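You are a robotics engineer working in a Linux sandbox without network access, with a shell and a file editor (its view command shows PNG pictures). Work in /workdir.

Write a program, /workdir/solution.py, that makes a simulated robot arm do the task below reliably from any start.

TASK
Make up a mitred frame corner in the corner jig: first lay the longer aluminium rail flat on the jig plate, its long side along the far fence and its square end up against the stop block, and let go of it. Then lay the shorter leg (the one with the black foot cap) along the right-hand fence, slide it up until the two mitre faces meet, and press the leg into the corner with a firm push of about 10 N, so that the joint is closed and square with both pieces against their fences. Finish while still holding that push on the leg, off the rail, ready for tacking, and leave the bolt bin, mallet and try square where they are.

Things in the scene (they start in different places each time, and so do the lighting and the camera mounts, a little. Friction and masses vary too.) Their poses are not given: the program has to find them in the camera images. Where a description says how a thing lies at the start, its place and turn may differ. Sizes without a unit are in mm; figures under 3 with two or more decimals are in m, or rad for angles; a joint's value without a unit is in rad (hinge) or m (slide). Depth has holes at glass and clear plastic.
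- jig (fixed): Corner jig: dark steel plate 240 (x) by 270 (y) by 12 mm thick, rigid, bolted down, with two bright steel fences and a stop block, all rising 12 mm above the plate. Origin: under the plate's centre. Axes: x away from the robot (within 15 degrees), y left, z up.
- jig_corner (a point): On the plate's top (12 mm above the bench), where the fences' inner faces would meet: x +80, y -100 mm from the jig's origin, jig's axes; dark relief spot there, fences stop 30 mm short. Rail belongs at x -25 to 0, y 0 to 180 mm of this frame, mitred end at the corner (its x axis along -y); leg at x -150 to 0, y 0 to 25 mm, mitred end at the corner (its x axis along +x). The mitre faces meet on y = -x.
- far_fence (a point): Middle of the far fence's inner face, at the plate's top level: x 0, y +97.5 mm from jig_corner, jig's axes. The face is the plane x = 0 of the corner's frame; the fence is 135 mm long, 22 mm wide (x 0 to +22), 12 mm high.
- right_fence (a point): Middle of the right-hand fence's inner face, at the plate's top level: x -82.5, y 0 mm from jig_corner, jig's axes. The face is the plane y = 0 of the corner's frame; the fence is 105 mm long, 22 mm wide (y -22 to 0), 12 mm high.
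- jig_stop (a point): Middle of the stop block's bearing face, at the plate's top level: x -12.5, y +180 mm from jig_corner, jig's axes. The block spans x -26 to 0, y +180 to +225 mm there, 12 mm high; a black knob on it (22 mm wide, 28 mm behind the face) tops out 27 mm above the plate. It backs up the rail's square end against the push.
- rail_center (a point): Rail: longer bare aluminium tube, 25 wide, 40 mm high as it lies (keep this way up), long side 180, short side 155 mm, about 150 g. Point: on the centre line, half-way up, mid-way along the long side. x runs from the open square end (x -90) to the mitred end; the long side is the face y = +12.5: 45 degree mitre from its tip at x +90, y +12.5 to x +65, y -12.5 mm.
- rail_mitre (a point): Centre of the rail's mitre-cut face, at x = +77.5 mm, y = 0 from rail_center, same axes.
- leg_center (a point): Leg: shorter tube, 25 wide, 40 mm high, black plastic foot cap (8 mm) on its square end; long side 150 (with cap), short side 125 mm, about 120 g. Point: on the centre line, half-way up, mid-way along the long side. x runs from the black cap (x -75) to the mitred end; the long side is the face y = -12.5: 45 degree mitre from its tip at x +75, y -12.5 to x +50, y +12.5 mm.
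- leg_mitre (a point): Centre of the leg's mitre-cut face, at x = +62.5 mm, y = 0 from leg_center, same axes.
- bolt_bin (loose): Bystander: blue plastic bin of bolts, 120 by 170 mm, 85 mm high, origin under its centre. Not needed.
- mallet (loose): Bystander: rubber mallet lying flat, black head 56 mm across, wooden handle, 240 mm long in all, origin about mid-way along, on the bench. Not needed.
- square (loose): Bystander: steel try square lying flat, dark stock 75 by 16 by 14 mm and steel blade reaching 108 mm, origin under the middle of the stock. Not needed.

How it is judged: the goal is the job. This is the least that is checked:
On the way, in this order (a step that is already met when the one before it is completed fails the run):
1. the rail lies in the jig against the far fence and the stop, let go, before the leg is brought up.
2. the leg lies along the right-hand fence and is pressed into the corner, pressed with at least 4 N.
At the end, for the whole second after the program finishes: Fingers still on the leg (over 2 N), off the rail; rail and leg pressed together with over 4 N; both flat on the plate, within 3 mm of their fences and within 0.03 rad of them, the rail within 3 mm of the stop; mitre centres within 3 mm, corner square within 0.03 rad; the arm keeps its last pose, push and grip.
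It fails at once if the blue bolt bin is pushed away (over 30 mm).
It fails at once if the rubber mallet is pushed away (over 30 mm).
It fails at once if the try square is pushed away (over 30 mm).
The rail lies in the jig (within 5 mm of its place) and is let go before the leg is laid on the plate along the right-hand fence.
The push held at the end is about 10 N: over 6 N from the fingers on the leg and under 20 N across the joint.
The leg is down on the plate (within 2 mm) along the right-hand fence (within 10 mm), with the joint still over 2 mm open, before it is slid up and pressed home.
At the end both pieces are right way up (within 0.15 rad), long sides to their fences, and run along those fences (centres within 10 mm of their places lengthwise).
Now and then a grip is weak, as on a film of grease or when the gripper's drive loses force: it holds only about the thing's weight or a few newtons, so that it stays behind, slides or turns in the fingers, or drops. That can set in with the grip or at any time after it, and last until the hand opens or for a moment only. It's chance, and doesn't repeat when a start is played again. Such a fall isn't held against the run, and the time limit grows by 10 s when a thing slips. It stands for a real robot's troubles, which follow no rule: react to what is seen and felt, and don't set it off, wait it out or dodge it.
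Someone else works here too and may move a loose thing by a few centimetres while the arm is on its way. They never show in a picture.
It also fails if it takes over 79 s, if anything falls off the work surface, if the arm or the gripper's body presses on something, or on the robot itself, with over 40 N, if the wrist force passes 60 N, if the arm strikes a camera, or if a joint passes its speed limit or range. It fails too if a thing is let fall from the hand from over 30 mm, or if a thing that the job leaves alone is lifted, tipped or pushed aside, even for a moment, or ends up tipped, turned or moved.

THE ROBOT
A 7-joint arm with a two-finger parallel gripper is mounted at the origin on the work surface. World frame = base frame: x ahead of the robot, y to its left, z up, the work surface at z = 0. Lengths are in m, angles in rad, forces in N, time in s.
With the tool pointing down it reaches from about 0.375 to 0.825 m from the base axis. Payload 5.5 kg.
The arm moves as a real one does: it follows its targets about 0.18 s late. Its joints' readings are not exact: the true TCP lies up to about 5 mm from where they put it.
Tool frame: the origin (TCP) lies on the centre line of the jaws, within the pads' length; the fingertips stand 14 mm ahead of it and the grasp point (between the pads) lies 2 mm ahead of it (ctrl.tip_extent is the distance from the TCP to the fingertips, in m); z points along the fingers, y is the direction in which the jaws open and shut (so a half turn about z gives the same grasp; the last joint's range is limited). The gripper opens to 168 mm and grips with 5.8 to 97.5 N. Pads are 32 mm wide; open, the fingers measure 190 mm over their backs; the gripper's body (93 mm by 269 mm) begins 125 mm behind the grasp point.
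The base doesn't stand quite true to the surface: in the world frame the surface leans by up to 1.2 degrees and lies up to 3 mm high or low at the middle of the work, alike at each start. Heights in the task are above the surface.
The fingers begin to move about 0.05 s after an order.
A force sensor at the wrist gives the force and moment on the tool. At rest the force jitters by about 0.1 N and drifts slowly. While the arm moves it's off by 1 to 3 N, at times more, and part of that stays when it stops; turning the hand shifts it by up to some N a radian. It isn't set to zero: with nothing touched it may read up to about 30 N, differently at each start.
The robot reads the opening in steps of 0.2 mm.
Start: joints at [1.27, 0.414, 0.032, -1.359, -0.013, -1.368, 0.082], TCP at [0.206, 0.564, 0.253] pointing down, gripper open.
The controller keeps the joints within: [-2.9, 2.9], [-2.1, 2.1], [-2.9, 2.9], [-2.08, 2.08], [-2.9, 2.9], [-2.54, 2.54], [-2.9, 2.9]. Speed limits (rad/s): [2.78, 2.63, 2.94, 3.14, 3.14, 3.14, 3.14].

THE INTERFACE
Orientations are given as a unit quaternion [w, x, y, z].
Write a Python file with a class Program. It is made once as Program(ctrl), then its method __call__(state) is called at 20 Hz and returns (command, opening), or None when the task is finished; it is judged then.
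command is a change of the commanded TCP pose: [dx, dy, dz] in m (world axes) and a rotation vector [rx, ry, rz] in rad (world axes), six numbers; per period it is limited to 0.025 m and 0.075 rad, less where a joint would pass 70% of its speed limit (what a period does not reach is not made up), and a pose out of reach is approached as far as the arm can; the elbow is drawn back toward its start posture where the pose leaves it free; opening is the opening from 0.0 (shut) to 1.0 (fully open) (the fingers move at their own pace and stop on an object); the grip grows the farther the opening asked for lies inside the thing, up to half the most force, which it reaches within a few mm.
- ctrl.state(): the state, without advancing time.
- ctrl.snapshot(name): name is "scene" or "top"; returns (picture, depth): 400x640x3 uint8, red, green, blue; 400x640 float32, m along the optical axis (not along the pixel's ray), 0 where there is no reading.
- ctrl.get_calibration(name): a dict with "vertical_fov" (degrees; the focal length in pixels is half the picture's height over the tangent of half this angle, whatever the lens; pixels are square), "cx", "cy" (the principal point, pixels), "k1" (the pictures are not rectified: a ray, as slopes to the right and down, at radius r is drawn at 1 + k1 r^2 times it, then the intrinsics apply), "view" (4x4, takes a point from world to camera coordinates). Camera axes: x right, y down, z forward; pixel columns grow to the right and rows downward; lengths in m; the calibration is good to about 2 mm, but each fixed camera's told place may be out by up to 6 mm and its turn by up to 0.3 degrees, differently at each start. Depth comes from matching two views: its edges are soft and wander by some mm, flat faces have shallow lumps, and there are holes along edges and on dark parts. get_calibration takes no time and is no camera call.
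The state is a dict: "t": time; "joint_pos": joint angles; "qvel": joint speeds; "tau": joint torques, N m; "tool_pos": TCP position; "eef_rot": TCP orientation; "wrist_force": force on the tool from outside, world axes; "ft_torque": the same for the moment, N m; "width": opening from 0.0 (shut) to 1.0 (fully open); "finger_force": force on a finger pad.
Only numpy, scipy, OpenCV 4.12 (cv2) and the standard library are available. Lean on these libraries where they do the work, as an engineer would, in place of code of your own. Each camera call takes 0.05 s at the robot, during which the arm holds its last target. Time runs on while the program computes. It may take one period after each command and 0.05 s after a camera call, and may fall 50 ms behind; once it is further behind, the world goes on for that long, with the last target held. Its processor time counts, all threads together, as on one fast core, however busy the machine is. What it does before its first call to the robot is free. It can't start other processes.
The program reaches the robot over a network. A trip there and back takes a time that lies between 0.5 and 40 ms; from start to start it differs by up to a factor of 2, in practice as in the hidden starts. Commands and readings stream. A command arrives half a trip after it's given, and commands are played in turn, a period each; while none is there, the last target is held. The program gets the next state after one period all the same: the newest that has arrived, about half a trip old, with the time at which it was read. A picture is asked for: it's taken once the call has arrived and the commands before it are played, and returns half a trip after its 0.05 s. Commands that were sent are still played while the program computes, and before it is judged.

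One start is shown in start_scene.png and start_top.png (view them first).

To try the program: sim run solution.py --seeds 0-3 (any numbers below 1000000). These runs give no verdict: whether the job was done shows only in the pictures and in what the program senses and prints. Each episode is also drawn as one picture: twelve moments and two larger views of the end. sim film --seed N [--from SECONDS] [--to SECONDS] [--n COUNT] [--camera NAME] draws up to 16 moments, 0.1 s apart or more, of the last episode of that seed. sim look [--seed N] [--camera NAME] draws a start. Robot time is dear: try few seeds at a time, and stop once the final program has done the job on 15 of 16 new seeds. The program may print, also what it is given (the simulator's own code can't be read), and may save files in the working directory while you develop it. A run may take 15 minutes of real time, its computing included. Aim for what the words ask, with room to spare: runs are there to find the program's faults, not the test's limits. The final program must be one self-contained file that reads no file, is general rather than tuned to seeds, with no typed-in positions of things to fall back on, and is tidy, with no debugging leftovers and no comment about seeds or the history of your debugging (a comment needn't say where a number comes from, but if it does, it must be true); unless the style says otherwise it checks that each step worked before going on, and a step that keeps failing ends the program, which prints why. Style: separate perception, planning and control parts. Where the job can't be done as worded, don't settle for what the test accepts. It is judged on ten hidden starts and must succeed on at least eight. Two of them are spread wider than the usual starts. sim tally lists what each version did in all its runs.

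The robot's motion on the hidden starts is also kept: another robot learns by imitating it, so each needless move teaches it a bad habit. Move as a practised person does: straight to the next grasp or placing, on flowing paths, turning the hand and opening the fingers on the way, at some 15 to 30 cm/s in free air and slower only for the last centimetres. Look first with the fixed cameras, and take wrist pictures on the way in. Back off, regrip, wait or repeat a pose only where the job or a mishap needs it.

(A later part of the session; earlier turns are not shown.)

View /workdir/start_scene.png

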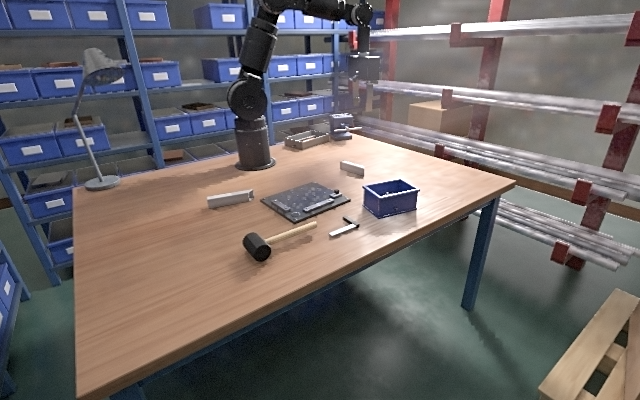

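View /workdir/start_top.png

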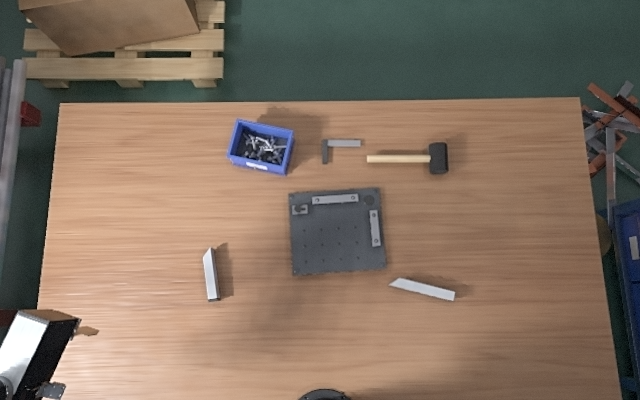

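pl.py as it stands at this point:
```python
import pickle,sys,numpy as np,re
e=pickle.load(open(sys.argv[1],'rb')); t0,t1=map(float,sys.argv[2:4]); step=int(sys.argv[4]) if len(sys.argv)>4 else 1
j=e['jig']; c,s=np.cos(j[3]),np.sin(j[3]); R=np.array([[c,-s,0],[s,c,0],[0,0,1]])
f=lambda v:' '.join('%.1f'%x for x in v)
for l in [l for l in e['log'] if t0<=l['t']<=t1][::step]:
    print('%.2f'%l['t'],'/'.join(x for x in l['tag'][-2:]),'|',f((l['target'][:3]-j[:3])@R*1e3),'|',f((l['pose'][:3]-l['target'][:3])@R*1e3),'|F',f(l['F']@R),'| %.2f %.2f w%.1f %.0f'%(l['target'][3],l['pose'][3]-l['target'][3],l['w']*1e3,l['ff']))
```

```bash
cd /workdir; python3 pl.py data/run_2144258_7835.pkl 17.2 24.2 | cut -d' ' -f1,3-; echo;  python3 pl.py data/run_2144238_7836.pkl 17.4 22.4 | cut -d' ' -f1,3-
```

```bash
cd /workdir; python3 pl.py data/run_2144258_7835.pkl 7.7 12.4 | cut -d' ' -f1,3-; python3 - <<'E'
import pickle,numpy as np
e=pickle.load(open('data/run_2144258_7835.pkl','rb'))
for n,st,_,_ in e['pics']: print(n,st['t'],st['tool_pos'])
E
```

```text
17.23 | -108.0 26.5 55.3 | 2.1 3.9 24.1 |F 2.4 -0.0 0.9 | -0.24 0.00 w24.9 49
17.28 | -108.0 26.5 55.0 | 2.6 2.2 18.0 |F 1.8 0.9 0.1 | -0.24 0.00 w24.9 49
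17.33 | -108.0 26.5 55.0 | 1.4 1.3 11.7 |F 1.2 1.0 -1.3 | -0.24 -0.00 w24.9 49
17.38 | -108.0 26.5 54.9 | -0.1 0.9 6.6 |F 0.7 0.9 -1.8 | -0.24 0.00 w24.9 49
17.51 | -108.0 26.5 54.6 | -1.1 0.3 1.5 |F 0.6 1.0 -1.0 | -0.24 0.00 w24.9 49
17.56 | -108.0 26.5 53.9 | -0.5 0.2 2.1 |F 0.7 1.2 -0.3 | -0.24 0.00 w24.9 49
17.61 | -108.0 26.5 52.7 | -0.0 -0.0 3.3 |F 0.6 1.6 -0.2 | -0.24 -0.00 w24.9 49
17.66 | -108.0 26.5 51.2 | 0.3 -0.2 4.8 |F 0.6 1.3 -0.1 | -0.24 -0.00 w24.9 49
17.71 | -108.0 26.5 49.3 | 0.4 -0.1 6.5 |F 0.4 1.1 -0.1 | -0.24 -0.00 w24.9 49
17.76 | -108.0 26.5 47.4 | 0.6 0.0 8.1 |F 0.4 1.4 0.3 | -0.24 -0.00 w24.9 49
17.81 | -108.0 26.5 45.6 | 0.8 0.2 9.3 |F 0.7 1.5 0.4 | -0.24 -0.00 w24.9 49
17.86 | -108.0 26.5 43.7 | 0.9 0.2 10.2 |F 0.9 1.8 0.2 | -0.24 -0.00 w24.9 49
17.91 | -108.0 26.5 41.8 | 0.8 0.2 10.4 |F 0.8 1.6 0.2 | -0.24 0.00 w24.9 49
17.96 | -108.0 26.5 40.3 | 0.7 0.1 10.0 |F 0.7 1.6 0.6 | -0.24 0.00 w24.9 49
18.01 | -108.0 26.5 39.1 | 0.4 0.1 9.1 |F 0.7 1.5 0.2 | -0.24 -0.00 w24.9 49
18.06 | -108.0 26.5 38.4 | 0.2 0.2 7.6 |F 0.8 1.4 -0.1 | -0.24 -0.00 w24.9 49
18.11 | -108.0 26.5 38.1 | -0.0 0.1 5.9 |F 0.7 1.4 -0.1 | -0.24 -0.00 w24.9 49
18.16 | -108.0 26.5 38.0 | -0.2 0.2 4.1 |F 0.7 1.3 -0.4 | -0.24 -0.00 w24.9 49
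18.21 | -108.0 25.8 37.8 | -0.3 0.9 2.9 |F -0.4 -0.3 -0.5 | -0.24 -0.00 w24.9 49
18.26 | -108.0 25.1 37.5 | -0.4 1.6 2.1 |F -0.0 -0.3 -0.1 | -0.24 -0.00 w24.9 49
18.31 | -108.0 24.4 37.3 | -0.3 2.3 1.7 |F 0.1 -0.3 0.2 | -0.24 -0.00 w24.9 49
18.36 | -108.0 23.7 37.0 | -0.2 2.9 1.6 |F 0.1 -0.0 0.2 | -0.24 0.00 w24.9 49
18.41 | -108.0 23.0 36.8 | 0.0 3.3 1.7 |F 0.2 -0.1 0.3 | -0.24 0.00 w24.9 49
18.46 | -108.0 22.3 36.5 | 0.2 3.6 1.9 |F 0.2 -0.1 0.3 | -0.24 0.00 w24.9 49
18.51 | -108.0 21.6 36.3 | 0.3 3.7 2.0 |F 0.1 0.0 0.4 | -0.24 0.00 w24.9 49
18.56 | -108.0 20.9 36.0 | 0.3 3.7 2.0 |F -0.2 -0.2 0.5 | -0.24 0.00 w24.9 49
18.61 | -108.0 20.2 35.8 | 0.3 3.6 2.0 |F -0.1 -0.1 0.2 | -0.24 -0.00 w24.9 49
18.66 | -108.0 19.5 35.5 | 0.2 3.6 1.9 |F 0.2 0.1 -0.2 | -0.24 -0.00 w24.9 49
18.71 | -108.0 18.8 35.2 | 0.2 3.6 1.9 |F 0.0 0.1 0.2 | -0.24 -0.00 w24.9 49
18.76 | -108.0 18.1 35.0 | 0.1 3.6 1.8 |F -0.1 0.0 0.2 | -0.24 -0.00 w24.9 49
18.81 | -108.0 17.4 34.8 | 0.1 3.6 1.8 |F 0.2 0.3 0.3 | -0.24 -0.00 w24.9 49
18.86 | -108.0 16.7 34.5 | 0.1 3.6 1.8 |F 0.1 0.3 0.2 | -0.24 -0.00 w24.9 49
18.91 | -108.0 18.1 35.3 | 0.1 1.5 0.7 |F -0.5 2.4 10.7 | -0.24 -0.00 w24.9 49
18.96 | -108.0 18.8 36.2 | 0.1 0.5 -0.2 |F -0.4 7.4 27.9 | -0.24 -0.00 w24.9 49
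19.01 | -107.2 18.9 36.8 | -0.7 0.1 -0.8 |F -2.8 10.3 39.6 | -0.24 -0.00 w24.9 49
19.06 | -107.1 18.5 37.2 | -0.8 0.5 -1.2 |F -4.2 10.5 46.9 | -0.24 -0.00 w24.9 49
19.11 | -107.1 18.4 37.5 | -0.8 0.7 -1.5 |F -4.3 8.1 47.1 | -0.24 -0.00 w24.9 49
19.16 | -107.1 18.9 38.1 | -0.8 0.1 -2.2 |F -4.4 8.3 47.0 | -0.24 -0.00 w24.9 49
19.21 | -106.9 19.4 38.7 | -0.9 -0.3 -2.8 |F -5.3 7.9 44.9 | -0.24 -0.00 w24.9 49
19.26 | -106.8 19.4 39.1 | -1.0 -0.4 -3.2 |F -7.7 7.4 40.9 | -0.24 -0.00 w24.9 49
19.31 | -106.4 19.1 39.1 | -1.4 -0.1 -3.2 |F -4.6 5.9 31.6 | -0.24 -0.00 w24.9 49
19.36 | -106.4 19.1 39.0 | -1.5 -0.0 -3.0 |F -2.2 1.2 19.3 | -0.24 -0.00 w24.9 49
19.41 | -106.2 19.0 38.9 | -1.6 0.1 -2.9 |F 0.1 -2.0 10.5 | -0.24 -0.00 w24.9 49
19.46 | -106.1 18.8 38.9 | -1.8 0.3 -2.9 |F 0.8 -0.4 2.4 | -0.24 -0.00 w24.9 49
19.51 | -105.8 18.6 38.9 | -2.4 0.7 -2.8 |F 0.4 -0.3 0.1 | -0.24 -0.00 w24.9 49
19.56 | -105.5 18.3 38.9 | -2.9 1.2 -2.6 |F 0.1 0.0 0.2 | -0.24 -0.00 w24.9 49
19.61 | -105.1 18.0 38.8 | -3.1 1.8 -2.2 |F 0.1 0.4 -0.1 | -0.24 -0.00 w24.9 49
19.66 | -104.6 17.6 38.7 | -2.9 2.2 -1.7 |F -0.2 0.4 0.3 | -0.24 -0.00 w24.9 49
19.71 | -104.1 17.1 38.6 | -2.8 2.6 -1.1 |F 0.0 0.0 0.5 | -0.24 -0.00 w24.9 49
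19.76 | -103.6 16.6 38.5 | -2.8 2.9 -0.6 |F 0.1 0.1 0.1 | -0.24 0.00 w24.9 49
19.81 | -102.9 16.1 38.4 | -2.8 3.1 -0.1 |F 0.3 0.1 0.0 | -0.24 -0.00 w24.9 49
19.86 | -102.2 15.4 38.2 | -2.9 3.2 0.5 |F 0.0 -0.1 0.1 | -0.24 -0.00 w24.9 49
19.91 | -101.4 14.8 38.0 | -3.0 3.4 1.1 |F 0.0 -0.1 0.1 | -0.24 -0.00 w24.9 49
19.96 | -100.6 14.1 37.8 | -2.9 3.5 1.7 |F -0.0 -0.0 0.4 | -0.24 -0.00 w24.9 49
20.01 | -99.8 13.4 37.6 | -2.8 3.7 2.4 |F -0.1 0.1 0.1 | -0.24 -0.00 w24.9 49
20.06 | -99.0 12.7 37.4 | -2.7 3.7 3.0 |F 0.3 0.1 0.3 | -0.24 -0.00 w24.9 49
20.11 | -98.2 12.0 37.1 | -2.7 3.7 3.2 |F 0.5 -0.1 0.5 | -0.24 -0.00 w24.9 49
20.16 | -97.4 11.3 36.9 | -2.9 3.7 3.1 |F 0.3 -0.1 0.4 | -0.24 -0.00 w24.9 49
20.21 | -96.6 10.6 36.6 | -3.1 3.7 2.8 |F -0.1 0.0 0.3 | -0.24 -0.00 w24.9 49
20.26 | -95.8 9.9 36.4 | -3.3 3.7 2.4 |F 0.2 0.0 0.1 | -0.24 -0.00 w24.9 49
20.31 | -95.0 9.2 36.1 | -3.5 3.6 2.1 |F -0.1 0.2 0.0 | -0.24 -0.00 w24.9 49
20.36 | -94.2 8.5 35.9 | -3.7 3.6 1.9 |F -0.2 -0.2 -0.1 | -0.24 -0.00 w24.9 49
20.41 | -93.4 7.8 35.6 | -3.8 3.6 1.8 |F -0.1 0.2 0.2 | -0.24 -0.00 w24.9 49
20.46 | -92.6 7.1 35.4 | -3.8 3.6 1.7 |F 0.1 0.0 0.1 | -0.24 -0.00 w24.9 49
20.51 | -91.8 6.4 35.1 | -3.8 3.6 1.7 |F 0.2 0.0 0.0 | -0.24 -0.00 w24.9 49
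20.56 | -91.0 5.7 34.9 | -3.8 3.6 1.7 |F 0.3 0.0 0.1 | -0.24 -0.00 w24.9 49
20.61 | -90.2 5.0 34.6 | -3.8 3.6 1.7 |F 0.3 0.2 0.2 | -0.24 -0.00 w24.9 49
20.66 | -89.4 6.3 35.5 | -3.8 1.6 0.6 |F -2.8 2.1 13.6 | -0.24 -0.00 w24.9 49
20.71 | -91.1 7.9 36.2 | -2.1 -0.3 -0.0 |F -9.6 16.6 24.6 | -0.24 0.00 w24.9 49
20.76 | -91.5 7.7 36.5 | -1.4 -0.1 -0.4 |F -11.8 12.7 29.8 | -0.24 0.00 w24.9 49
20.81 | -90.8 6.9 36.0 | -1.2 0.8 0.1 |F -8.0 9.1 18.6 | -0.24 0.00 w24.9 49
20.86 | -90.7 6.2 35.5 | -0.6 1.5 0.7 |F -0.9 3.6 4.7 | -0.24 0.00 w24.9 49
20.91 | -90.6 6.9 35.8 | -0.7 0.8 0.4 |F -2.0 4.6 3.9 | -0.24 0.00 w24.9 49
20.96 | -90.4 7.6 36.2 | -0.9 0.1 0.1 |F -1.9 4.6 3.9 | -0.24 0.00 w24.9 49
21.01 | -90.1 7.6 36.3 | -1.2 0.1 -0.0 |F -2.1 4.5 3.8 | -0.24 0.00 w24.9 49
21.06 | -89.8 7.1 36.0 | -1.5 0.6 0.2 |F -2.0 4.4 3.9 | -0.24 0.00 w24.9 49
21.11 | -89.4 7.0 35.9 | -1.9 0.7 0.4 |F -2.5 4.8 4.1 | -0.24 0.00 w24.9 49
21.16 | -89.0 7.2 35.9 | -2.2 0.5 0.3 |F -2.0 3.3 2.3 | -0.24 0.00 w24.9 49
21.21 | -88.5 7.4 35.9 | -2.4 0.3 0.4 |F -0.8 2.7 -0.0 | -0.24 0.00 w24.9 49
21.26 | -87.9 7.3 35.9 | -2.6 0.4 0.6 |F -0.5 2.5 0.3 | -0.24 0.00 w24.9 49
21.31 | -87.3 7.1 35.8 | -2.6 0.7 0.7 |F -0.9 2.1 -0.1 | -0.24 0.00 w24.9 49
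21.36 | -86.6 7.0 35.7 | -2.7 0.8 0.8 |F -0.6 2.2 0.5 | -0.24 0.00 w24.9 49
21.41 | -85.8 7.1 35.6 | -2.8 0.6 0.9 |F -0.9 2.7 0.5 | -0.24 0.00 w24.9 49
21.46 | -85.0 7.3 35.5 | -2.9 0.5 0.9 |F -0.9 3.1 0.1 | -0.24 0.00 w24.9 49
21.51 | -84.2 7.3 35.4 | -3.2 0.5 1.0 |F -1.1 3.6 0.1 | -0.24 0.00 w24.9 49
21.56 | -83.4 7.2 35.2 | -3.5 0.5 1.1 |F -1.3 4.0 0.8 | -0.24 0.00 w24.9 49
21.61 | -84.5 7.3 35.8 | -2.0 0.4 0.4 |F -4.4 5.2 10.3 | -0.24 0.00 w24.9 49
21.66 | -84.4 7.4 35.9 | -1.4 0.3 0.4 |F -3.8 4.8 8.3 | -0.24 0.00 w24.9 49
21.71 | -84.0 7.5 36.0 | -1.0 0.2 0.3 |F -4.5 4.9 12.3 | -0.24 0.00 w24.9 49
21.76 | -83.3 7.6 35.9 | -1.2 0.2 0.3 |F -4.3 4.9 12.3 | -0.24 0.00 w24.9 49
21.81 | -83.2 7.5 35.8 | -1.0 0.3 0.4 |F -2.6 3.9 6.5 | -0.24 0.00 w24.9 49
21.86 | -83.1 7.5 35.9 | -1.1 0.3 0.4 |F -2.0 3.2 4.2 | -0.24 0.00 w24.9 49
21.91 | -82.9 7.4 35.9 | -1.0 0.3 0.5 |F -0.7 2.7 0.4 | -0.24 0.00 w24.9 49
21.96 | -82.7 7.5 35.8 | -0.8 0.3 0.5 |F -0.5 2.8 0.1 | -0.24 0.00 w24.9 49
22.01 | -82.3 7.5 35.8 | -0.7 0.3 0.6 |F -0.6 2.7 0.4 | -0.24 0.00 w24.9 49
22.06 | -82.0 7.5 35.7 | -1.0 0.3 0.7 |F -0.7 2.8 0.7 | -0.24 0.00 w24.9 49
22.11 | -81.5 7.4 35.6 | -1.4 0.3 0.7 |F -0.7 2.8 0.5 | -0.24 0.00 w24.9 49
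22.16 | -81.0 7.4 35.5 | -1.7 0.3 0.8 |F -1.1 2.9 0.9 | -0.24 0.00 w24.9 49
22.21 | -80.4 7.5 35.7 | -2.1 0.3 0.6 |F -1.4 3.1 2.6 | -0.24 0.00 w24.9 49
22.26 | -79.8 7.5 35.8 | -2.5 0.2 0.5 |F -2.0 3.3 3.8 | -0.24 0.00 w24.9 49
22.31 | -79.1 7.5 35.8 | -2.8 0.2 0.5 |F -2.5 3.6 5.7 | -0.24 0.00 w24.9 49
22.36 | -79.9 7.6 35.9 | -1.8 0.2 0.4 |F -5.3 3.9 8.6 | -0.24 0.00 w24.9 49
22.41 | -80.1 7.6 36.0 | -1.5 0.1 0.3 |F -7.5 4.2 10.7 | -0.24 -0.00 w24.9 49
22.46 | -80.1 7.7 36.2 | -1.5 0.1 0.0 |F -10.1 4.6 13.2 | -0.24 -0.00 w24.9 49
22.51 | -79.8 7.8 36.5 | -1.8 -0.0 -0.2 |F -11.1 4.8 16.2 | -0.24 -0.00 w24.9 49
22.56 | -79.7 7.7 36.5 | -1.9 0.0 -0.3 |F -10.6 4.2 14.1 | -0.24 -0.00 w24.9 49
22.61 | -80.0 7.8 36.6 | -1.6 -0.0 -0.4 |F -11.2 4.5 14.5 | -0.24 -0.00 w24.9 49
22.66 | -80.0 7.8 36.7 | -1.6 -0.1 -0.4 |F -9.5 4.1 13.0 | -0.24 -0.00 w24.9 49
22.71 | -79.8 7.8 36.8 | -1.8 -0.1 -0.5 |F -8.3 3.6 11.2 | -0.24 -0.00 w24.9 49
22.76 | -79.6 7.8 36.9 | -2.0 -0.0 -0.6 |F -8.6 2.8 8.7 | -0.24 -0.00 w24.9 49
22.81 | -79.6 7.7 36.9 | -2.0 0.0 -0.6 |F -8.1 2.5 8.5 | -0.24 -0.00 w24.9 49
22.86 | -79.6 7.7 37.0 | -2.0 0.0 -0.7 |F -7.3 2.5 8.0 | -0.24 -0.00 w24.9 49
22.91 | -79.5 7.7 37.0 | -2.0 0.0 -0.7 |F -7.6 2.4 6.6 | -0.24 -0.00 w24.9 49
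22.96 | -79.4 7.7 37.0 | -2.1 0.1 -0.6 |F -7.8 2.5 4.8 | -0.24 -0.00 w24.9 49
23.01 | -79.3 7.7 37.0 | -2.3 0.1 -0.6 |F -7.5 2.6 4.3 | -0.24 -0.00 w24.9 49
23.06 | -79.2 7.6 37.0 | -2.3 0.1 -0.6 |F -7.4 2.4 4.0 | -0.24 -0.00 w24.9 49
23.11 | -79.1 7.6 37.0 | -2.4 0.1 -0.6 |F -7.4 2.5 3.6 | -0.24 -0.00 w24.9 49
23.16 | -79.1 7.6 37.0 | -2.4 0.1 -0.6 |F -7.8 2.5 3.2 | -0.24 -0.00 w24.9 49
23.21 | -79.0 7.6 37.0 | -2.5 0.1 -0.5 |F -7.7 2.6 2.3 | -0.24 -0.00 w24.9 49
23.26 | -78.9 7.6 37.0 | -2.5 0.1 -0.4 |F -7.9 2.6 1.9 | -0.24 -0.00 w24.9 49
23.31 | -78.9 7.6 37.0 | -2.6 0.1 -0.4 |F -8.0 2.8 1.5 | -0.24 -0.00 w24.9 49
23.36 | -78.8 7.6 37.0 | -2.6 0.2 -0.4 |F -8.1 2.6 1.5 | -0.24 -0.00 w24.9 49
23.41 | -78.8 7.6 37.0 | -2.6 0.2 -0.4 |F -8.5 2.7 1.2 | -0.24 -0.00 w24.9 49
23.46 | -78.8 7.6 36.9 | -2.7 0.2 -0.3 |F -8.5 2.7 1.2 | -0.24 -0.00 w24.9 49
23.51 | -78.7 7.6 36.9 | -2.7 0.2 -0.3 |F -8.7 2.7 0.8 | -0.24 -0.00 w24.9 49
23.56 | -78.7 7.6 36.8 | -2.7 0.2 -0.2 |F -8.8 2.8 0.9 | -0.24 -0.00 w24.9 49
23.61 | -78.7 7.6 36.8 | -2.7 0.2 -0.1 |F -9.0 2.9 0.7 | -0.24 -0.00 w24.9 49
23.66 | -78.7 7.6 36.7 | -2.7 0.2 -0.0 |F -9.2 2.9 0.7 | -0.24 -0.00 w24.9 49
23.71 | -78.7 7.6 36.5 | -2.8 0.2 0.1 |F -9.5 2.8 0.7 | -0.24 -0.00 w24.9 49
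23.76 | -78.7 7.6 36.7 | -2.8 0.2 -0.0 |F -9.6 2.9 1.5 | -0.24 -0.00 w24.9 49
23.81 | -78.7 7.6 36.8 | -2.7 0.2 -0.1 |F -10.3 3.1 2.4 | -0.24 -0.00 w24.9 49
23.86 | -78.7 7.6 36.8 | -2.7 0.1 -0.2 |F -10.4 3.2 4.3 | -0.24 -0.00 w24.9 49
23.91 | -78.7 7.6 36.8 | -2.7 0.1 -0.2 |F -10.4 3.4 5.9 | -0.24 -0.00 w24.9 49
23.96 | -78.8 7.6 36.8 | -2.7 0.1 -0.3 |F -10.8 3.7 6.3 | -0.24 -0.00 w24.9 49
24.01 | -78.9 7.6 36.9 | -2.6 0.1 -0.4 |F -11.6 3.3 6.7 | -0.24 -0.00 w24.9 49
24.06 | -78.9 7.6 37.0 | -2.5 0.1 -0.4 |F -11.7 3.3 6.5 | -0.24 -0.00 w24.9 49
24.11 | -78.9 7.6 37.0 | -2.5 0.1 -0.5 |F -11.0 3.4 6.2 | -0.24 -0.00 w24.9 49
24.16 | -78.9 7.7 37.0 | -2.6 0.1 -0.5 |F -10.6 3.1 6.1 | -0.24 -0.00 w24.9 49

17.42 | -108.0 26.5 63.6 | -4.8 16.5 27.5 |F 2.1 -3.0 1.4 | 0.23 -0.02 w24.9 49
17.47 | -108.0 26.5 59.1 | -3.1 9.7 28.5 |F 2.2 -3.0 2.0 | 0.23 -0.02 w24.9 49
17.52 | -108.0 26.5 56.4 | -2.6 5.0 26.1 |F 0.6 -2.8 1.5 | 0.23 -0.01 w24.9 49
17.57 | -108.0 26.5 55.3 | -1.3 2.4 21.5 |F -0.4 -2.2 0.4 | 0.23 -0.01 w24.9 49
17.62 | -108.0 26.5 55.0 | 0.6 1.4 16.1 |F 0.9 -1.6 0.3 | 0.23 -0.01 w24.9 49
17.67 | -108.0 26.5 55.0 | 1.0 1.4 10.9 |F -0.4 -1.5 0.1 | 0.23 -0.00 w24.9 49
17.72 | -108.0 26.5 54.9 | 0.6 1.7 6.6 |F 0.8 -0.4 -0.7 | 0.23 -0.00 w24.9 49
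17.83 | -108.0 26.5 54.6 | -0.0 1.9 2.1 |F 0.0 -0.8 0.0 | 0.23 0.00 w24.9 49
17.88 | -108.0 26.5 53.9 | 0.4 1.9 2.6 |F 0.4 -0.9 0.7 | 0.23 0.00 w24.9 49
17.93 | -108.0 26.5 52.7 | 0.7 1.7 3.8 |F -0.4 -0.6 0.7 | 0.23 0.00 w24.9 49
17.98 | -108.0 26.5 51.2 | 0.9 1.7 5.3 |F -1.3 -0.6 1.0 | 0.23 0.00 w24.9 49
18.03 | -108.0 26.5 49.3 | 0.9 1.6 7.0 |F -1.7 -0.9 1.3 | 0.23 0.00 w24.9 49
18.08 | -108.0 26.5 47.4 | 0.9 1.5 8.3 |F -1.8 -1.1 1.5 | 0.23 0.00 w24.9 49
18.13 | -108.0 26.5 45.6 | 1.0 1.4 9.2 |F -2.1 -1.0 1.5 | 0.23 0.00 w24.9 49
18.18 | -108.0 26.5 43.7 | 1.0 1.4 9.6 |F -2.0 -1.2 1.7 | 0.23 0.00 w24.9 49
18.23 | -108.0 26.5 41.8 | 0.9 1.4 9.6 |F -2.0 -1.2 1.5 | 0.23 0.00 w24.9 49
18.28 | -108.0 26.5 40.3 | 0.9 1.4 9.1 |F -1.4 -1.0 1.4 | 0.23 0.00 w24.9 49
18.33 | -108.0 26.5 39.1 | 0.8 1.5 8.2 |F -0.9 -0.8 0.7 | 0.23 0.00 w24.9 49
18.38 | -108.0 26.5 38.4 | 0.8 1.2 6.9 |F -0.5 -0.6 0.8 | 0.23 0.00 w24.9 49
18.43 | -108.0 26.5 38.1 | 0.7 0.6 5.4 |F -0.0 -1.1 0.2 | 0.23 0.00 w24.9 49
18.48 | -108.0 26.5 38.0 | 0.6 0.0 3.8 |F 0.1 -1.1 0.5 | 0.23 0.00 w24.9 49
18.53 | -108.0 25.8 37.8 | 0.3 0.2 2.8 |F 0.4 -0.4 -0.0 | 0.23 0.00 w24.9 49
18.58 | -108.0 25.1 37.5 | 0.1 0.7 2.0 |F 0.5 -0.2 -0.6 | 0.23 0.00 w24.9 49
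18.63 | -108.0 24.4 37.3 | 0.0 1.3 1.7 |F 0.7 -0.0 -0.5 | 0.23 -0.00 w24.9 49
18.68 | -108.0 23.7 37.0 | 0.0 1.9 1.6 |F 0.7 -0.2 -0.2 | 0.23 -0.00 w24.9 49
18.73 | -108.0 23.0 36.8 | 0.1 2.4 1.7 |F 0.7 -0.5 -0.2 | 0.23 -0.00 w24.9 49
18.78 | -108.0 22.3 36.5 | 0.2 3.0 1.8 |F 0.4 -0.0 -0.1 | 0.23 0.00 w24.9 49
18.83 | -108.0 21.6 36.3 | 0.1 3.6 1.8 |F 0.4 0.0 -0.1 | 0.23 0.00 w24.9 49
18.88 | -108.0 20.9 36.0 | 0.0 4.1 1.7 |F 0.7 -0.1 -0.0 | 0.23 0.00 w24.9 49
18.93 | -108.0 22.5 37.3 | -0.1 2.2 0.2 |F 0.5 4.6 23.3 | 0.23 0.00 w24.9 49
18.98 | -108.0 23.1 38.2 | -0.1 1.5 -0.7 |F 1.0 7.8 36.3 | 0.23 0.00 w24.9 49
19.03 | -107.2 22.7 38.1 | -0.9 1.4 -0.7 |F 1.2 5.9 30.0 | 0.23 0.00 w24.9 49
19.08 | -106.4 22.0 37.8 | -1.7 1.8 -0.3 |F 2.2 4.7 25.8 | 0.23 0.00 w24.9 49
19.13 | -105.6 21.8 37.8 | -2.6 1.8 -0.3 |F 2.9 3.1 20.0 | 0.23 0.00 w24.9 49
19.18 | -104.8 21.8 38.0 | -3.4 1.6 -0.5 |F -0.0 1.4 9.1 | 0.23 0.00 w24.9 49
19.23 | -104.0 21.7 38.3 | -4.1 1.6 -0.8 |F -1.5 0.2 8.5 | 0.23 0.00 w24.9 49
19.28 | -103.2 21.5 38.3 | -4.2 1.6 -0.8 |F -1.4 -0.0 8.4 | 0.23 0.00 w24.9 49
19.33 | -104.6 21.3 38.4 | -2.2 1.7 -0.9 |F -7.5 -0.2 13.8 | 0.23 0.00 w24.9 49
19.38 | -104.9 21.0 38.6 | -1.9 1.9 -1.1 |F -9.4 1.2 15.0 | 0.23 0.00 w24.9 49
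19.43 | -104.8 20.7 38.9 | -1.9 2.0 -1.4 |F -11.5 0.9 17.0 | 0.23 0.00 w24.9 49
19.48 | -104.3 20.3 39.2 | -2.3 2.3 -1.7 |F -11.9 1.5 19.7 | 0.23 0.00 w24.9 49
19.53 | -104.1 19.8 39.2 | -2.5 2.6 -1.7 |F -10.2 1.7 16.8 | 0.23 0.00 w24.9 49
19.58 | -104.3 19.3 39.2 | -2.2 2.9 -1.7 |F -8.3 1.7 14.5 | 0.23 0.00 w24.9 49
19.63 | -104.4 18.8 39.0 | -2.1 3.2 -1.4 |F -7.9 -0.2 4.1 | 0.23 0.00 w24.9 49
19.68 | -104.3 18.1 39.0 | -2.1 3.3 -1.3 |F -7.9 -0.7 1.5 | 0.23 0.00 w24.9 49
19.73 | -103.9 17.5 38.9 | -2.4 3.5 -1.2 |F -7.0 -0.8 0.9 | 0.23 0.00 w24.9 49
19.78 | -103.7 16.8 38.9 | -2.5 3.7 -1.2 |F -5.9 -1.0 0.7 | 0.23 0.00 w24.9 49
19.83 | -103.6 16.1 38.8 | -2.4 3.8 -1.1 |F -5.6 -0.7 0.2 | 0.23 0.00 w24.9 49
19.88 | -103.6 15.4 38.8 | -2.3 3.9 -1.1 |F -5.1 -1.0 0.3 | 0.23 0.00 w24.9 49
19.93 | -103.4 14.7 38.7 | -2.3 4.0 -1.0 |F -5.4 -0.9 0.7 | 0.23 0.00 w24.9 49
19.98 | -103.2 14.0 38.5 | -2.3 4.0 -0.9 |F -5.4 -0.7 1.0 | 0.23 0.00 w24.9 49
20.03 | -103.0 13.3 38.7 | -2.3 4.0 -1.1 |F -5.0 -0.8 1.5 | 0.23 0.00 w24.9 49
20.08 | -102.8 12.6 38.8 | -2.2 4.0 -1.2 |F -4.8 -0.5 2.5 | 0.23 0.00 w24.9 49
20.13 | -102.7 11.9 38.8 | -2.0 4.1 -1.2 |F -4.7 -0.3 3.7 | 0.23 0.00 w24.9 49
20.18 | -102.6 11.2 38.6 | -1.8 4.1 -1.0 |F -3.8 -0.8 1.4 | 0.23 0.00 w24.9 49
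20.23 | -102.5 10.5 38.6 | -1.7 4.1 -0.9 |F -2.6 -0.3 -0.9 | 0.23 0.00 w24.9 49
20.28 | -102.3 9.8 38.6 | -1.5 4.1 -0.7 |F -2.8 -0.6 -0.8 | 0.23 0.00 w24.9 49
20.33 | -102.1 9.1 38.5 | -1.3 3.9 -0.3 |F -2.5 -0.8 -0.9 | 0.23 0.00 w24.9 49
20.38 | -101.7 8.4 38.4 | -1.2 3.8 -0.0 |F -1.7 -0.9 -0.3 | 0.23 0.00 w24.9 49
20.43 | -101.4 7.7 38.3 | -1.1 3.6 0.3 |F -1.5 -0.6 -0.9 | 0.23 0.00 w24.9 49
20.48 | -100.9 7.0 38.2 | -1.2 3.5 0.6 |F -1.1 -0.6 -0.5 | 0.23 0.00 w24.9 49
20.53 | -100.4 6.3 38.1 | -1.3 3.4 0.8 |F -0.5 -0.3 -0.2 | 0.23 0.00 w24.9 49
20.58 | -99.8 5.6 37.9 | -1.4 3.3 1.1 |F 0.2 -0.4 -0.1 | 0.23 -0.00 w24.9 49
20.63 | -99.2 4.9 37.7 | -1.6 3.2 1.3 |F 0.5 -0.4 -0.1 | 0.23 -0.00 w24.9 49
20.68 | -98.5 4.2 37.5 | -1.9 3.2 1.4 |F 0.4 -0.3 0.3 | 0.23 -0.00 w24.9 49
20.73 | -97.7 3.5 37.3 | -2.4 3.1 1.5 |F 0.4 -0.2 0.1 | 0.23 -0.00 w24.9 49
20.78 | -96.9 2.8 37.1 | -2.8 3.0 1.6 |F 0.3 -0.4 -0.1 | 0.23 -0.00 w24.9 49
20.83 | -96.1 2.1 36.8 | -3.2 2.9 1.7 |F 0.3 -0.4 -0.1 | 0.23 -0.00 w24.9 49
20.88 | -95.3 1.4 36.6 | -3.5 2.7 1.7 |F 0.1 -0.3 -0.4 | 0.23 -0.00 w24.9 49
20.93 | -94.5 0.7 36.3 | -3.7 2.5 1.7 |F 0.5 -0.2 -0.3 | 0.23 -0.00 w24.9 49
20.98 | -93.7 -0.0 36.1 | -3.9 2.4 1.8 |F 0.6 -0.1 -0.1 | 0.23 -0.00 w24.9 49
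21.03 | -92.9 -0.7 36.9 | -4.1 2.2 0.8 |F -1.6 1.1 10.5 | 0.23 -0.00 w24.9 49
21.08 | -92.1 -1.4 37.2 | -4.2 2.4 0.5 |F -2.8 0.5 13.3 | 0.23 -0.00 w24.9 49
21.13 | -91.3 -2.1 37.2 | -3.9 2.6 0.5 |F -2.1 0.8 13.3 | 0.23 -0.00 w24.9 49
21.18 | -90.5 -2.8 36.8 | -3.8 2.7 0.9 |F -1.1 0.4 7.9 | 0.23 -0.00 w24.9 49
21.23 | -89.7 -3.5 36.7 | -3.7 2.8 1.0 |F -0.4 0.5 4.5 | 0.23 -0.00 w24.9 49
21.28 | -88.9 -4.2 37.0 | -3.8 2.9 0.8 |F -0.1 0.6 3.9 | 0.23 -0.00 w24.9 49
21.33 | -90.0 -2.2 37.6 | -2.2 0.6 0.1 |F -4.1 8.7 16.5 | 0.23 -0.00 w24.9 49
21.38 | -90.1 -1.8 37.8 | -1.7 0.2 -0.0 |F -5.2 8.3 17.2 | 0.23 -0.00 w24.9 49
21.43 | -89.6 -1.8 37.7 | -1.3 0.1 0.0 |F -5.4 11.5 17.3 | 0.23 -0.00 w24.9 49
21.48 | -89.6 -2.7 37.5 | -0.8 1.0 0.2 |F -3.6 6.6 12.5 | 0.23 -0.00 w24.9 49
21.53 | -89.4 -2.7 37.7 | -0.8 1.1 0.1 |F -3.7 6.0 9.7 | 0.23 -0.00 w24.9 49
21.58 | -89.2 -2.0 37.9 | -1.0 0.3 -0.2 |F -3.4 6.1 9.4 | 0.23 -0.00 w24.9 49
21.63 | -89.0 -1.6 38.1 | -1.3 -0.1 -0.3 |F -2.8 5.8 9.3 | 0.23 -0.00 w24.9 49
21.68 | -88.7 -1.8 37.8 | -1.6 0.1 0.0 |F -1.9 5.0 2.2 | 0.23 -0.00 w24.9 49
21.73 | -88.3 -2.2 37.8 | -1.9 0.5 0.1 |F -1.4 4.7 -0.5 | 0.23 -0.00 w24.9 49
21.78 | -87.8 -2.1 37.7 | -2.3 0.4 0.2 |F -1.3 5.0 -1.4 | 0.23 -0.00 w24.9 49
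21.83 | -87.3 -1.6 37.7 | -2.8 -0.1 0.2 |F -2.1 6.3 0.9 | 0.23 -0.00 w24.9 49
21.88 | -86.7 -1.4 37.8 | -3.3 -0.3 0.1 |F -3.1 5.7 1.6 | 0.23 -0.00 w24.9 49
21.93 | -87.3 -1.5 37.8 | -2.7 -0.2 0.0 |F -4.8 5.5 3.3 | 0.23 -0.00 w24.9 49
21.98 | -87.4 -1.6 37.9 | -2.4 -0.0 -0.1 |F -6.3 5.5 5.4 | 0.23 -0.00 w24.9 49
22.03 | -87.3 -1.5 37.9 | -2.4 -0.2 -0.1 |F -7.6 5.6 6.9 | 0.23 -0.00 w24.9 49
22.08 | -87.0 -1.2 38.0 | -2.7 -0.5 -0.3 |F -8.3 5.7 8.5 | 0.23 -0.00 w24.9 49
22.13 | -86.8 -1.1 38.1 | -2.9 -0.6 -0.3 |F -8.0 5.6 7.2 | 0.23 -0.00 w24.9 49
22.18 | -86.9 -1.1 38.1 | -2.8 -0.6 -0.3 |F -7.7 5.5 7.0 | 0.23 -0.00 w24.9 49
22.23 | -86.9 -1.2 38.1 | -2.8 -0.5 -0.3 |F -7.3 5.1 5.5 | 0.23 -0.00 w24.9 49
22.28 | -86.7 -1.0 38.1 | -2.8 -0.6 -0.2 |F -7.2 5.2 3.3 | 0.23 -0.00 w24.9 49
22.33 | -86.5 -0.9 38.1 | -3.0 -0.8 -0.1 |F -7.0 5.4 2.3 | 0.23 -0.00 w24.9 49
22.38 | -86.4 -0.8 38.1 | -3.1 -0.9 -0.1 |F -7.0 5.1 1.9 | 0.23 -0.00 w24.9 49
```

```text
7.72 | -26.0 82.9 64.0 | -4.8 -23.6 1.8 |F -0.2 -1.5 -1.9 | -1.79 0.23 w24.9 49
7.78 | -25.7 84.3 64.0 | -3.7 -19.2 1.7 |F 0.2 -1.3 -1.4 | -1.81 0.18 w24.9 49
7.83 | -25.5 84.8 64.0 | -2.5 -14.5 1.5 |F 0.5 -1.2 -1.6 | -1.81 0.14 w24.9 49
7.88 | -25.5 84.9 64.0 | -1.4 -10.0 1.4 |F 0.5 -0.1 -1.5 | -1.82 0.10 w24.9 49
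7.92 | -25.5 84.9 64.0 | -0.5 -7.1 1.5 |F 0.3 -0.2 -1.1 | -1.82 0.06 w24.9 49
7.97 | -25.5 84.9 64.0 | 0.2 -5.8 1.8 |F 0.4 -2.2 -1.5 | -1.82 0.03 w24.9 49
8.10 | -25.5 84.9 63.9 | -0.2 -1.6 0.2 |F 0.4 -1.5 -1.5 | -1.82 0.01 w24.9 49
8.15 | -25.5 84.9 63.6 | -0.3 0.2 0.1 |F -0.3 -1.3 -1.8 | -1.82 0.01 w24.9 49
8.20 | -25.5 84.8 62.9 | -0.1 0.9 0.9 |F 0.0 -1.5 -1.7 | -1.82 0.00 w24.9 49
8.25 | -25.5 84.5 61.8 | 0.2 1.0 2.6 |F 0.1 -2.5 -1.3 | -1.82 0.00 w24.9 49
8.30 | -25.5 84.2 60.2 | 0.7 1.1 4.9 |F 0.9 -2.2 -1.0 | -1.82 0.00 w24.9 49
8.35 | -25.5 83.9 58.4 | 0.6 1.4 6.9 |F 0.6 -2.5 -0.4 | -1.82 0.00 w24.9 49
8.40 | -25.5 83.6 56.6 | -0.1 1.8 8.3 |F -0.4 -2.2 -0.7 | -1.82 0.00 w24.9 49
8.45 | -25.5 83.2 54.7 | -0.2 2.1 9.1 |F -0.0 -1.9 -0.7 | -1.82 0.00 w24.9 49
8.50 | -25.5 82.9 52.8 | -0.2 2.2 9.5 |F 0.4 -1.8 -1.2 | -1.82 0.00 w24.9 49
8.55 | -25.5 82.5 51.1 | -0.2 2.1 9.7 |F 0.1 -2.0 -1.4 | -1.82 0.00 w24.9 49
8.60 | -25.5 82.3 49.5 | -0.3 2.0 9.4 |F 0.3 -2.3 -1.5 | -1.82 -0.00 w24.9 49
8.65 | -25.5 82.0 48.3 | -0.3 1.7 8.6 |F 0.3 -2.7 -1.7 | -1.82 -0.00 w24.9 49
8.70 | -25.5 81.9 47.6 | -0.3 1.4 7.3 |F 0.2 -2.3 -1.3 | -1.82 -0.00 w24.9 49
8.75 | -25.5 81.9 47.3 | -0.3 1.1 5.7 |F 0.4 -1.9 -1.6 | -1.82 -0.00 w24.9 49
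8.80 | -25.5 81.8 47.3 | -0.4 0.8 4.0 |F 0.4 -2.1 -1.7 | -1.82 -0.00 w24.9 49
8.85 | -24.8 82.5 47.3 | -1.1 -0.2 2.6 |F -0.3 0.2 -0.3 | -1.82 -0.00 w24.9 49
8.90 | -24.1 83.2 47.3 | -1.8 -1.1 1.6 |F -0.2 -0.1 -0.3 | -1.82 -0.00 w24.9 49
8.95 | -23.4 83.9 47.3 | -2.5 -1.9 0.9 |F -0.6 -0.2 -0.0 | -1.82 -0.00 w24.9 49
9.00 | -22.7 84.6 47.3 | -3.0 -2.5 0.7 |F -0.4 -0.4 0.0 | -1.82 -0.00 w24.9 49
9.05 | -22.0 85.3 47.3 | -3.2 -2.9 0.7 |F -0.5 -0.6 -0.0 | -1.82 -0.00 w24.9 49
9.10 | -21.3 86.0 47.3 | -3.2 -3.1 0.8 |F -0.3 -0.0 0.4 | -1.82 -0.00 w24.9 49
9.15 | -20.6 86.7 47.3 | -3.3 -3.1 0.8 |F 0.1 0.0 0.4 | -1.82 -0.00 w24.9 49
9.20 | -19.9 87.4 47.3 | -3.5 -3.1 0.7 |F 0.0 -0.1 0.2 | -1.82 -0.00 w24.9 49
9.25 | -19.2 88.1 47.3 | -3.8 -3.1 0.4 |F -0.2 0.1 0.5 | -1.82 -0.00 w24.9 49
9.30 | -18.5 88.8 47.3 | -4.1 -3.2 0.2 |F -0.0 -0.0 0.2 | -1.82 -0.00 w24.9 49
9.35 | -17.8 89.5 47.3 | -4.3 -3.3 -0.1 |F 0.2 0.1 0.1 | -1.82 -0.00 w24.9 49
9.40 | -17.1 90.2 47.3 | -4.6 -3.5 -0.3 |F -0.1 0.0 0.3 | -1.82 -0.00 w24.9 49
9.45 | -16.4 90.9 47.3 | -4.9 -3.6 -0.6 |F -0.2 0.0 0.2 | -1.82 -0.00 w24.9 49
9.50 | -15.7 91.6 47.3 | -4.9 -3.7 -0.6 |F -0.5 -0.1 -0.2 | -1.82 -0.00 w24.9 49
9.55 | -15.0 92.3 47.3 | -4.5 -3.6 -0.5 |F -0.2 -0.0 -0.0 | -1.82 -0.00 w24.9 49
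9.60 | -14.3 90.7 47.3 | -3.9 -1.5 -0.2 |F -0.3 -5.4 0.8 | -1.82 0.00 w24.9 49
9.65 | -13.6 90.2 47.3 | -3.4 -0.9 0.1 |F -1.9 -8.0 1.0 | -1.82 0.00 w24.9 49
9.70 | -12.9 90.3 47.3 | -3.0 -0.9 0.2 |F -1.9 -9.1 1.1 | -1.82 0.00 w24.9 49
9.75 | -12.2 90.8 47.3 | -2.9 -1.4 0.3 |F -2.0 -8.7 1.1 | -1.82 0.00 w24.9 49
9.80 | -11.5 90.9 47.3 | -2.8 -1.6 0.2 |F -1.7 -6.8 0.8 | -1.82 0.00 w24.9 49
9.85 | -13.2 90.4 47.3 | -0.7 -1.1 0.1 |F -5.9 -5.7 2.9 | -1.82 -0.00 w24.9 49
9.90 | -13.7 90.1 47.3 | -0.2 -0.9 -0.0 |F -8.2 -5.6 4.1 | -1.82 -0.00 w24.9 49
9.95 | -13.6 90.1 47.3 | -0.1 -0.9 -0.2 |F -9.8 -5.9 4.7 | -1.82 0.00 w24.9 49
10.00 | -13.6 90.2 47.2 | -0.0 -0.9 -0.0 |F -13.8 -7.3 1.2 | -1.82 0.00 w24.9 49
10.05 | -14.1 90.0 47.0 | 0.6 -0.7 0.5 |F -15.9 -7.2 -2.6 | -1.82 0.00 w24.9 49
10.10 | -14.3 89.7 46.5 | 0.7 -0.3 1.2 |F -9.8 -6.3 -2.1 | -1.82 0.00 w24.9 49
10.15 | -14.2 89.3 45.6 | 0.5 0.1 2.4 |F -6.5 -5.9 -1.9 | -1.82 0.00 w24.9 49
10.20 | -14.0 88.8 44.4 | 0.3 0.6 3.8 |F -5.1 -6.6 -1.5 | -1.82 0.00 w24.9 49
10.25 | -14.1 88.3 43.1 | 0.3 1.1 5.3 |F -5.1 -7.4 -0.7 | -1.82 0.00 w24.9 49
10.30 | -14.3 87.7 41.7 | 0.5 1.6 6.4 |F -4.7 -8.1 0.7 | -1.82 0.00 w24.9 49
10.35 | -14.5 87.4 40.3 | 0.6 1.6 7.2 |F -5.3 -4.6 0.6 | -1.82 -0.00 w24.9 49
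10.40 | -14.6 87.1 39.2 | 0.9 1.5 7.6 |F -6.7 -0.8 2.7 | -1.82 0.00 w24.9 49
10.45 | -14.6 87.0 38.3 | 0.8 1.3 7.4 |F -6.7 -2.3 2.8 | -1.82 0.00 w24.9 49
10.50 | -14.6 86.9 37.8 | 0.7 1.0 6.6 |F -6.2 -1.2 2.7 | -1.82 0.00 w24.9 49
10.55 | -14.7 87.0 37.6 | 0.8 0.6 5.6 |F -5.6 0.4 1.7 | -1.82 0.00 w24.9 49
10.60 | -14.8 87.1 37.5 | 0.8 -0.1 4.5 |F -5.1 0.4 1.5 | -1.82 -0.00 w24.9 49
10.65 | -14.8 87.3 37.3 | 0.9 -1.0 3.9 |F -5.2 0.3 1.4 | -1.82 -0.00 w24.9 49
10.70 | -14.8 87.6 37.0 | 0.9 -1.8 3.5 |F -5.1 0.4 1.2 | -1.82 -0.00 w24.9 49
10.75 | -14.9 88.0 36.8 | 1.0 -2.5 3.2 |F -5.6 -0.6 1.2 | -1.82 -0.00 w24.9 49
10.80 | -15.0 88.3 36.5 | 1.0 -2.7 3.1 |F -5.2 -1.7 0.6 | -1.82 -0.00 w24.9 49
10.85 | -15.0 88.8 36.3 | 1.0 -2.4 3.0 |F -4.7 -1.4 0.4 | -1.82 -0.00 w24.9 49
10.90 | -15.0 87.9 36.0 | 1.0 -1.4 3.0 |F -4.4 -4.8 2.7 | -1.82 -0.00 w24.9 49
10.95 | -15.0 87.5 35.8 | 1.0 -0.9 3.0 |F -4.1 -7.1 2.9 | -1.82 -0.00 w24.9 49
11.00 | -15.0 87.4 35.5 | 1.0 -0.8 3.1 |F -3.7 -8.7 3.0 | -1.82 -0.00 w24.9 49
11.05 | -15.0 87.6 35.2 | 1.0 -1.0 3.1 |F -3.8 -8.7 3.3 | -1.82 -0.00 w24.9 49
11.10 | -15.0 87.5 35.0 | 1.0 -1.0 3.1 |F -3.8 -8.3 2.9 | -1.82 -0.00 w24.9 49
11.15 | -15.0 87.3 34.8 | 1.0 -0.7 3.1 |F -3.9 -7.1 2.5 | -1.82 -0.00 w24.9 49
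11.20 | -15.0 87.0 34.5 | 1.0 -0.5 3.1 |F -3.8 -6.8 2.5 | -1.82 -0.00 w24.9 49
11.25 | -15.0 87.0 34.2 | 1.0 -0.4 3.0 |F -3.8 -6.8 2.5 | -1.82 -0.00 w24.9 49
11.30 | -15.1 87.0 34.0 | 1.1 -0.5 3.0 |F -3.8 -6.5 2.5 | -1.82 -0.00 w24.9 49
11.35 | -15.1 87.0 33.8 | 1.1 -0.5 3.0 |F -3.9 -5.8 2.3 | -1.82 -0.00 w24.9 49
11.40 | -15.1 86.9 33.5 | 1.1 -0.4 3.0 |F -3.8 -5.4 2.3 | -1.82 -0.00 w24.9 49
11.45 | -15.1 86.8 33.2 | 1.1 -0.3 3.0 |F -3.8 -5.1 2.0 | -1.82 -0.00 w24.9 49
11.50 | -15.1 86.8 33.0 | 1.1 -0.3 3.0 |F -3.7 -4.9 1.9 | -1.82 -0.00 w24.9 49
11.55 | -15.1 86.8 32.8 | 1.1 -0.3 3.0 |F -3.4 -4.5 2.1 | -1.82 -0.00 w24.9 49
11.60 | -15.1 86.8 32.5 | 1.1 -0.3 3.0 |F -3.6 -4.5 2.1 | -1.82 -0.00 w24.9 49
11.65 | -15.1 86.8 32.2 | 1.1 -0.3 3.0 |F -3.5 -4.1 2.2 | -1.82 -0.00 w24.9 49
11.70 | -15.1 86.7 32.0 | 1.1 -0.2 3.0 |F -3.5 -4.3 1.9 | -1.82 -0.00 w24.9 49
11.75 | -15.1 86.7 31.8 | 1.1 -0.2 3.0 |F -3.3 -4.3 2.1 | -1.82 -0.00 w24.9 49
11.80 | -15.1 86.8 32.3 | 1.1 -0.3 2.2 |F -3.8 -2.9 5.3 | -1.82 -0.00 w24.9 49
11.85 | -15.2 86.9 32.5 | 1.2 -0.3 1.9 |F -4.8 -2.5 8.0 | -1.82 -0.00 w24.9 49
11.90 | -15.3 87.0 32.4 | 1.3 -0.3 1.8 |F -5.1 -2.0 9.8 | -1.82 0.00 w24.9 49
11.95 | -15.3 87.0 32.4 | 1.3 -0.3 1.8 |F -5.0 -2.3 8.7 | -1.82 0.00 w24.9 49
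12.00 | -15.3 87.0 32.4 | 1.3 -0.3 1.8 |F -4.3 -2.8 5.2 | -1.82 0.00 w24.9 49
12.05 | -15.3 87.0 32.4 | 1.5 -0.1 1.8 |F -0.7 -0.1 1.7 | -1.82 0.00 w26.6 0
12.10 | -15.3 87.0 32.7 | 2.1 0.5 1.5 |F 0.5 0.4 1.5 | -1.82 -0.00 w33.8 0
12.15 | -15.3 87.0 33.8 | 2.1 0.9 0.3 |F 0.4 0.4 1.7 | -1.82 0.00 w43.5 0
12.20 | -15.3 87.0 36.4 | 1.7 0.9 -2.5 |F 0.1 0.2 1.8 | -1.82 0.00 w49.0 0
12.25 | -15.3 87.0 40.7 | 1.2 0.8 -7.0 |F -0.2 0.5 1.5 | -1.82 0.00 w50.9 0
12.30 | -15.3 87.0 46.6 | 0.9 0.7 -12.9 |F -0.7 0.3 1.0 | -1.82 0.00 w51.7 0
12.35 | -15.4 87.2 53.2 | 1.3 0.4 -19.0 |F -0.5 0.3 0.7 | -1.81 -0.00 w51.9 0
12.40 | -16.0 88.3 60.2 | 2.5 -0.8 -24.5 |F 1.1 0.4 0.6 | -1.81 -0.01 w51.9 0
top 0.0667 [0.20605046 0.56325743 0.25201203]
scene 0.15 [0.20604098 0.5632491  0.25200588]
scene 4.125 [ 0.4481536  -0.37364553  0.09341489]
scene 8.05 [ 0.60140355 -0.10187725  0.07779143]
scene 14.1833 [0.52883396 0.2839138  0.08691011]
scene 17.4583 [ 0.50679583 -0.13435241  0.07119203]
scene 28.6417 [ 0.52899609 -0.16004575  0.05090057]
```

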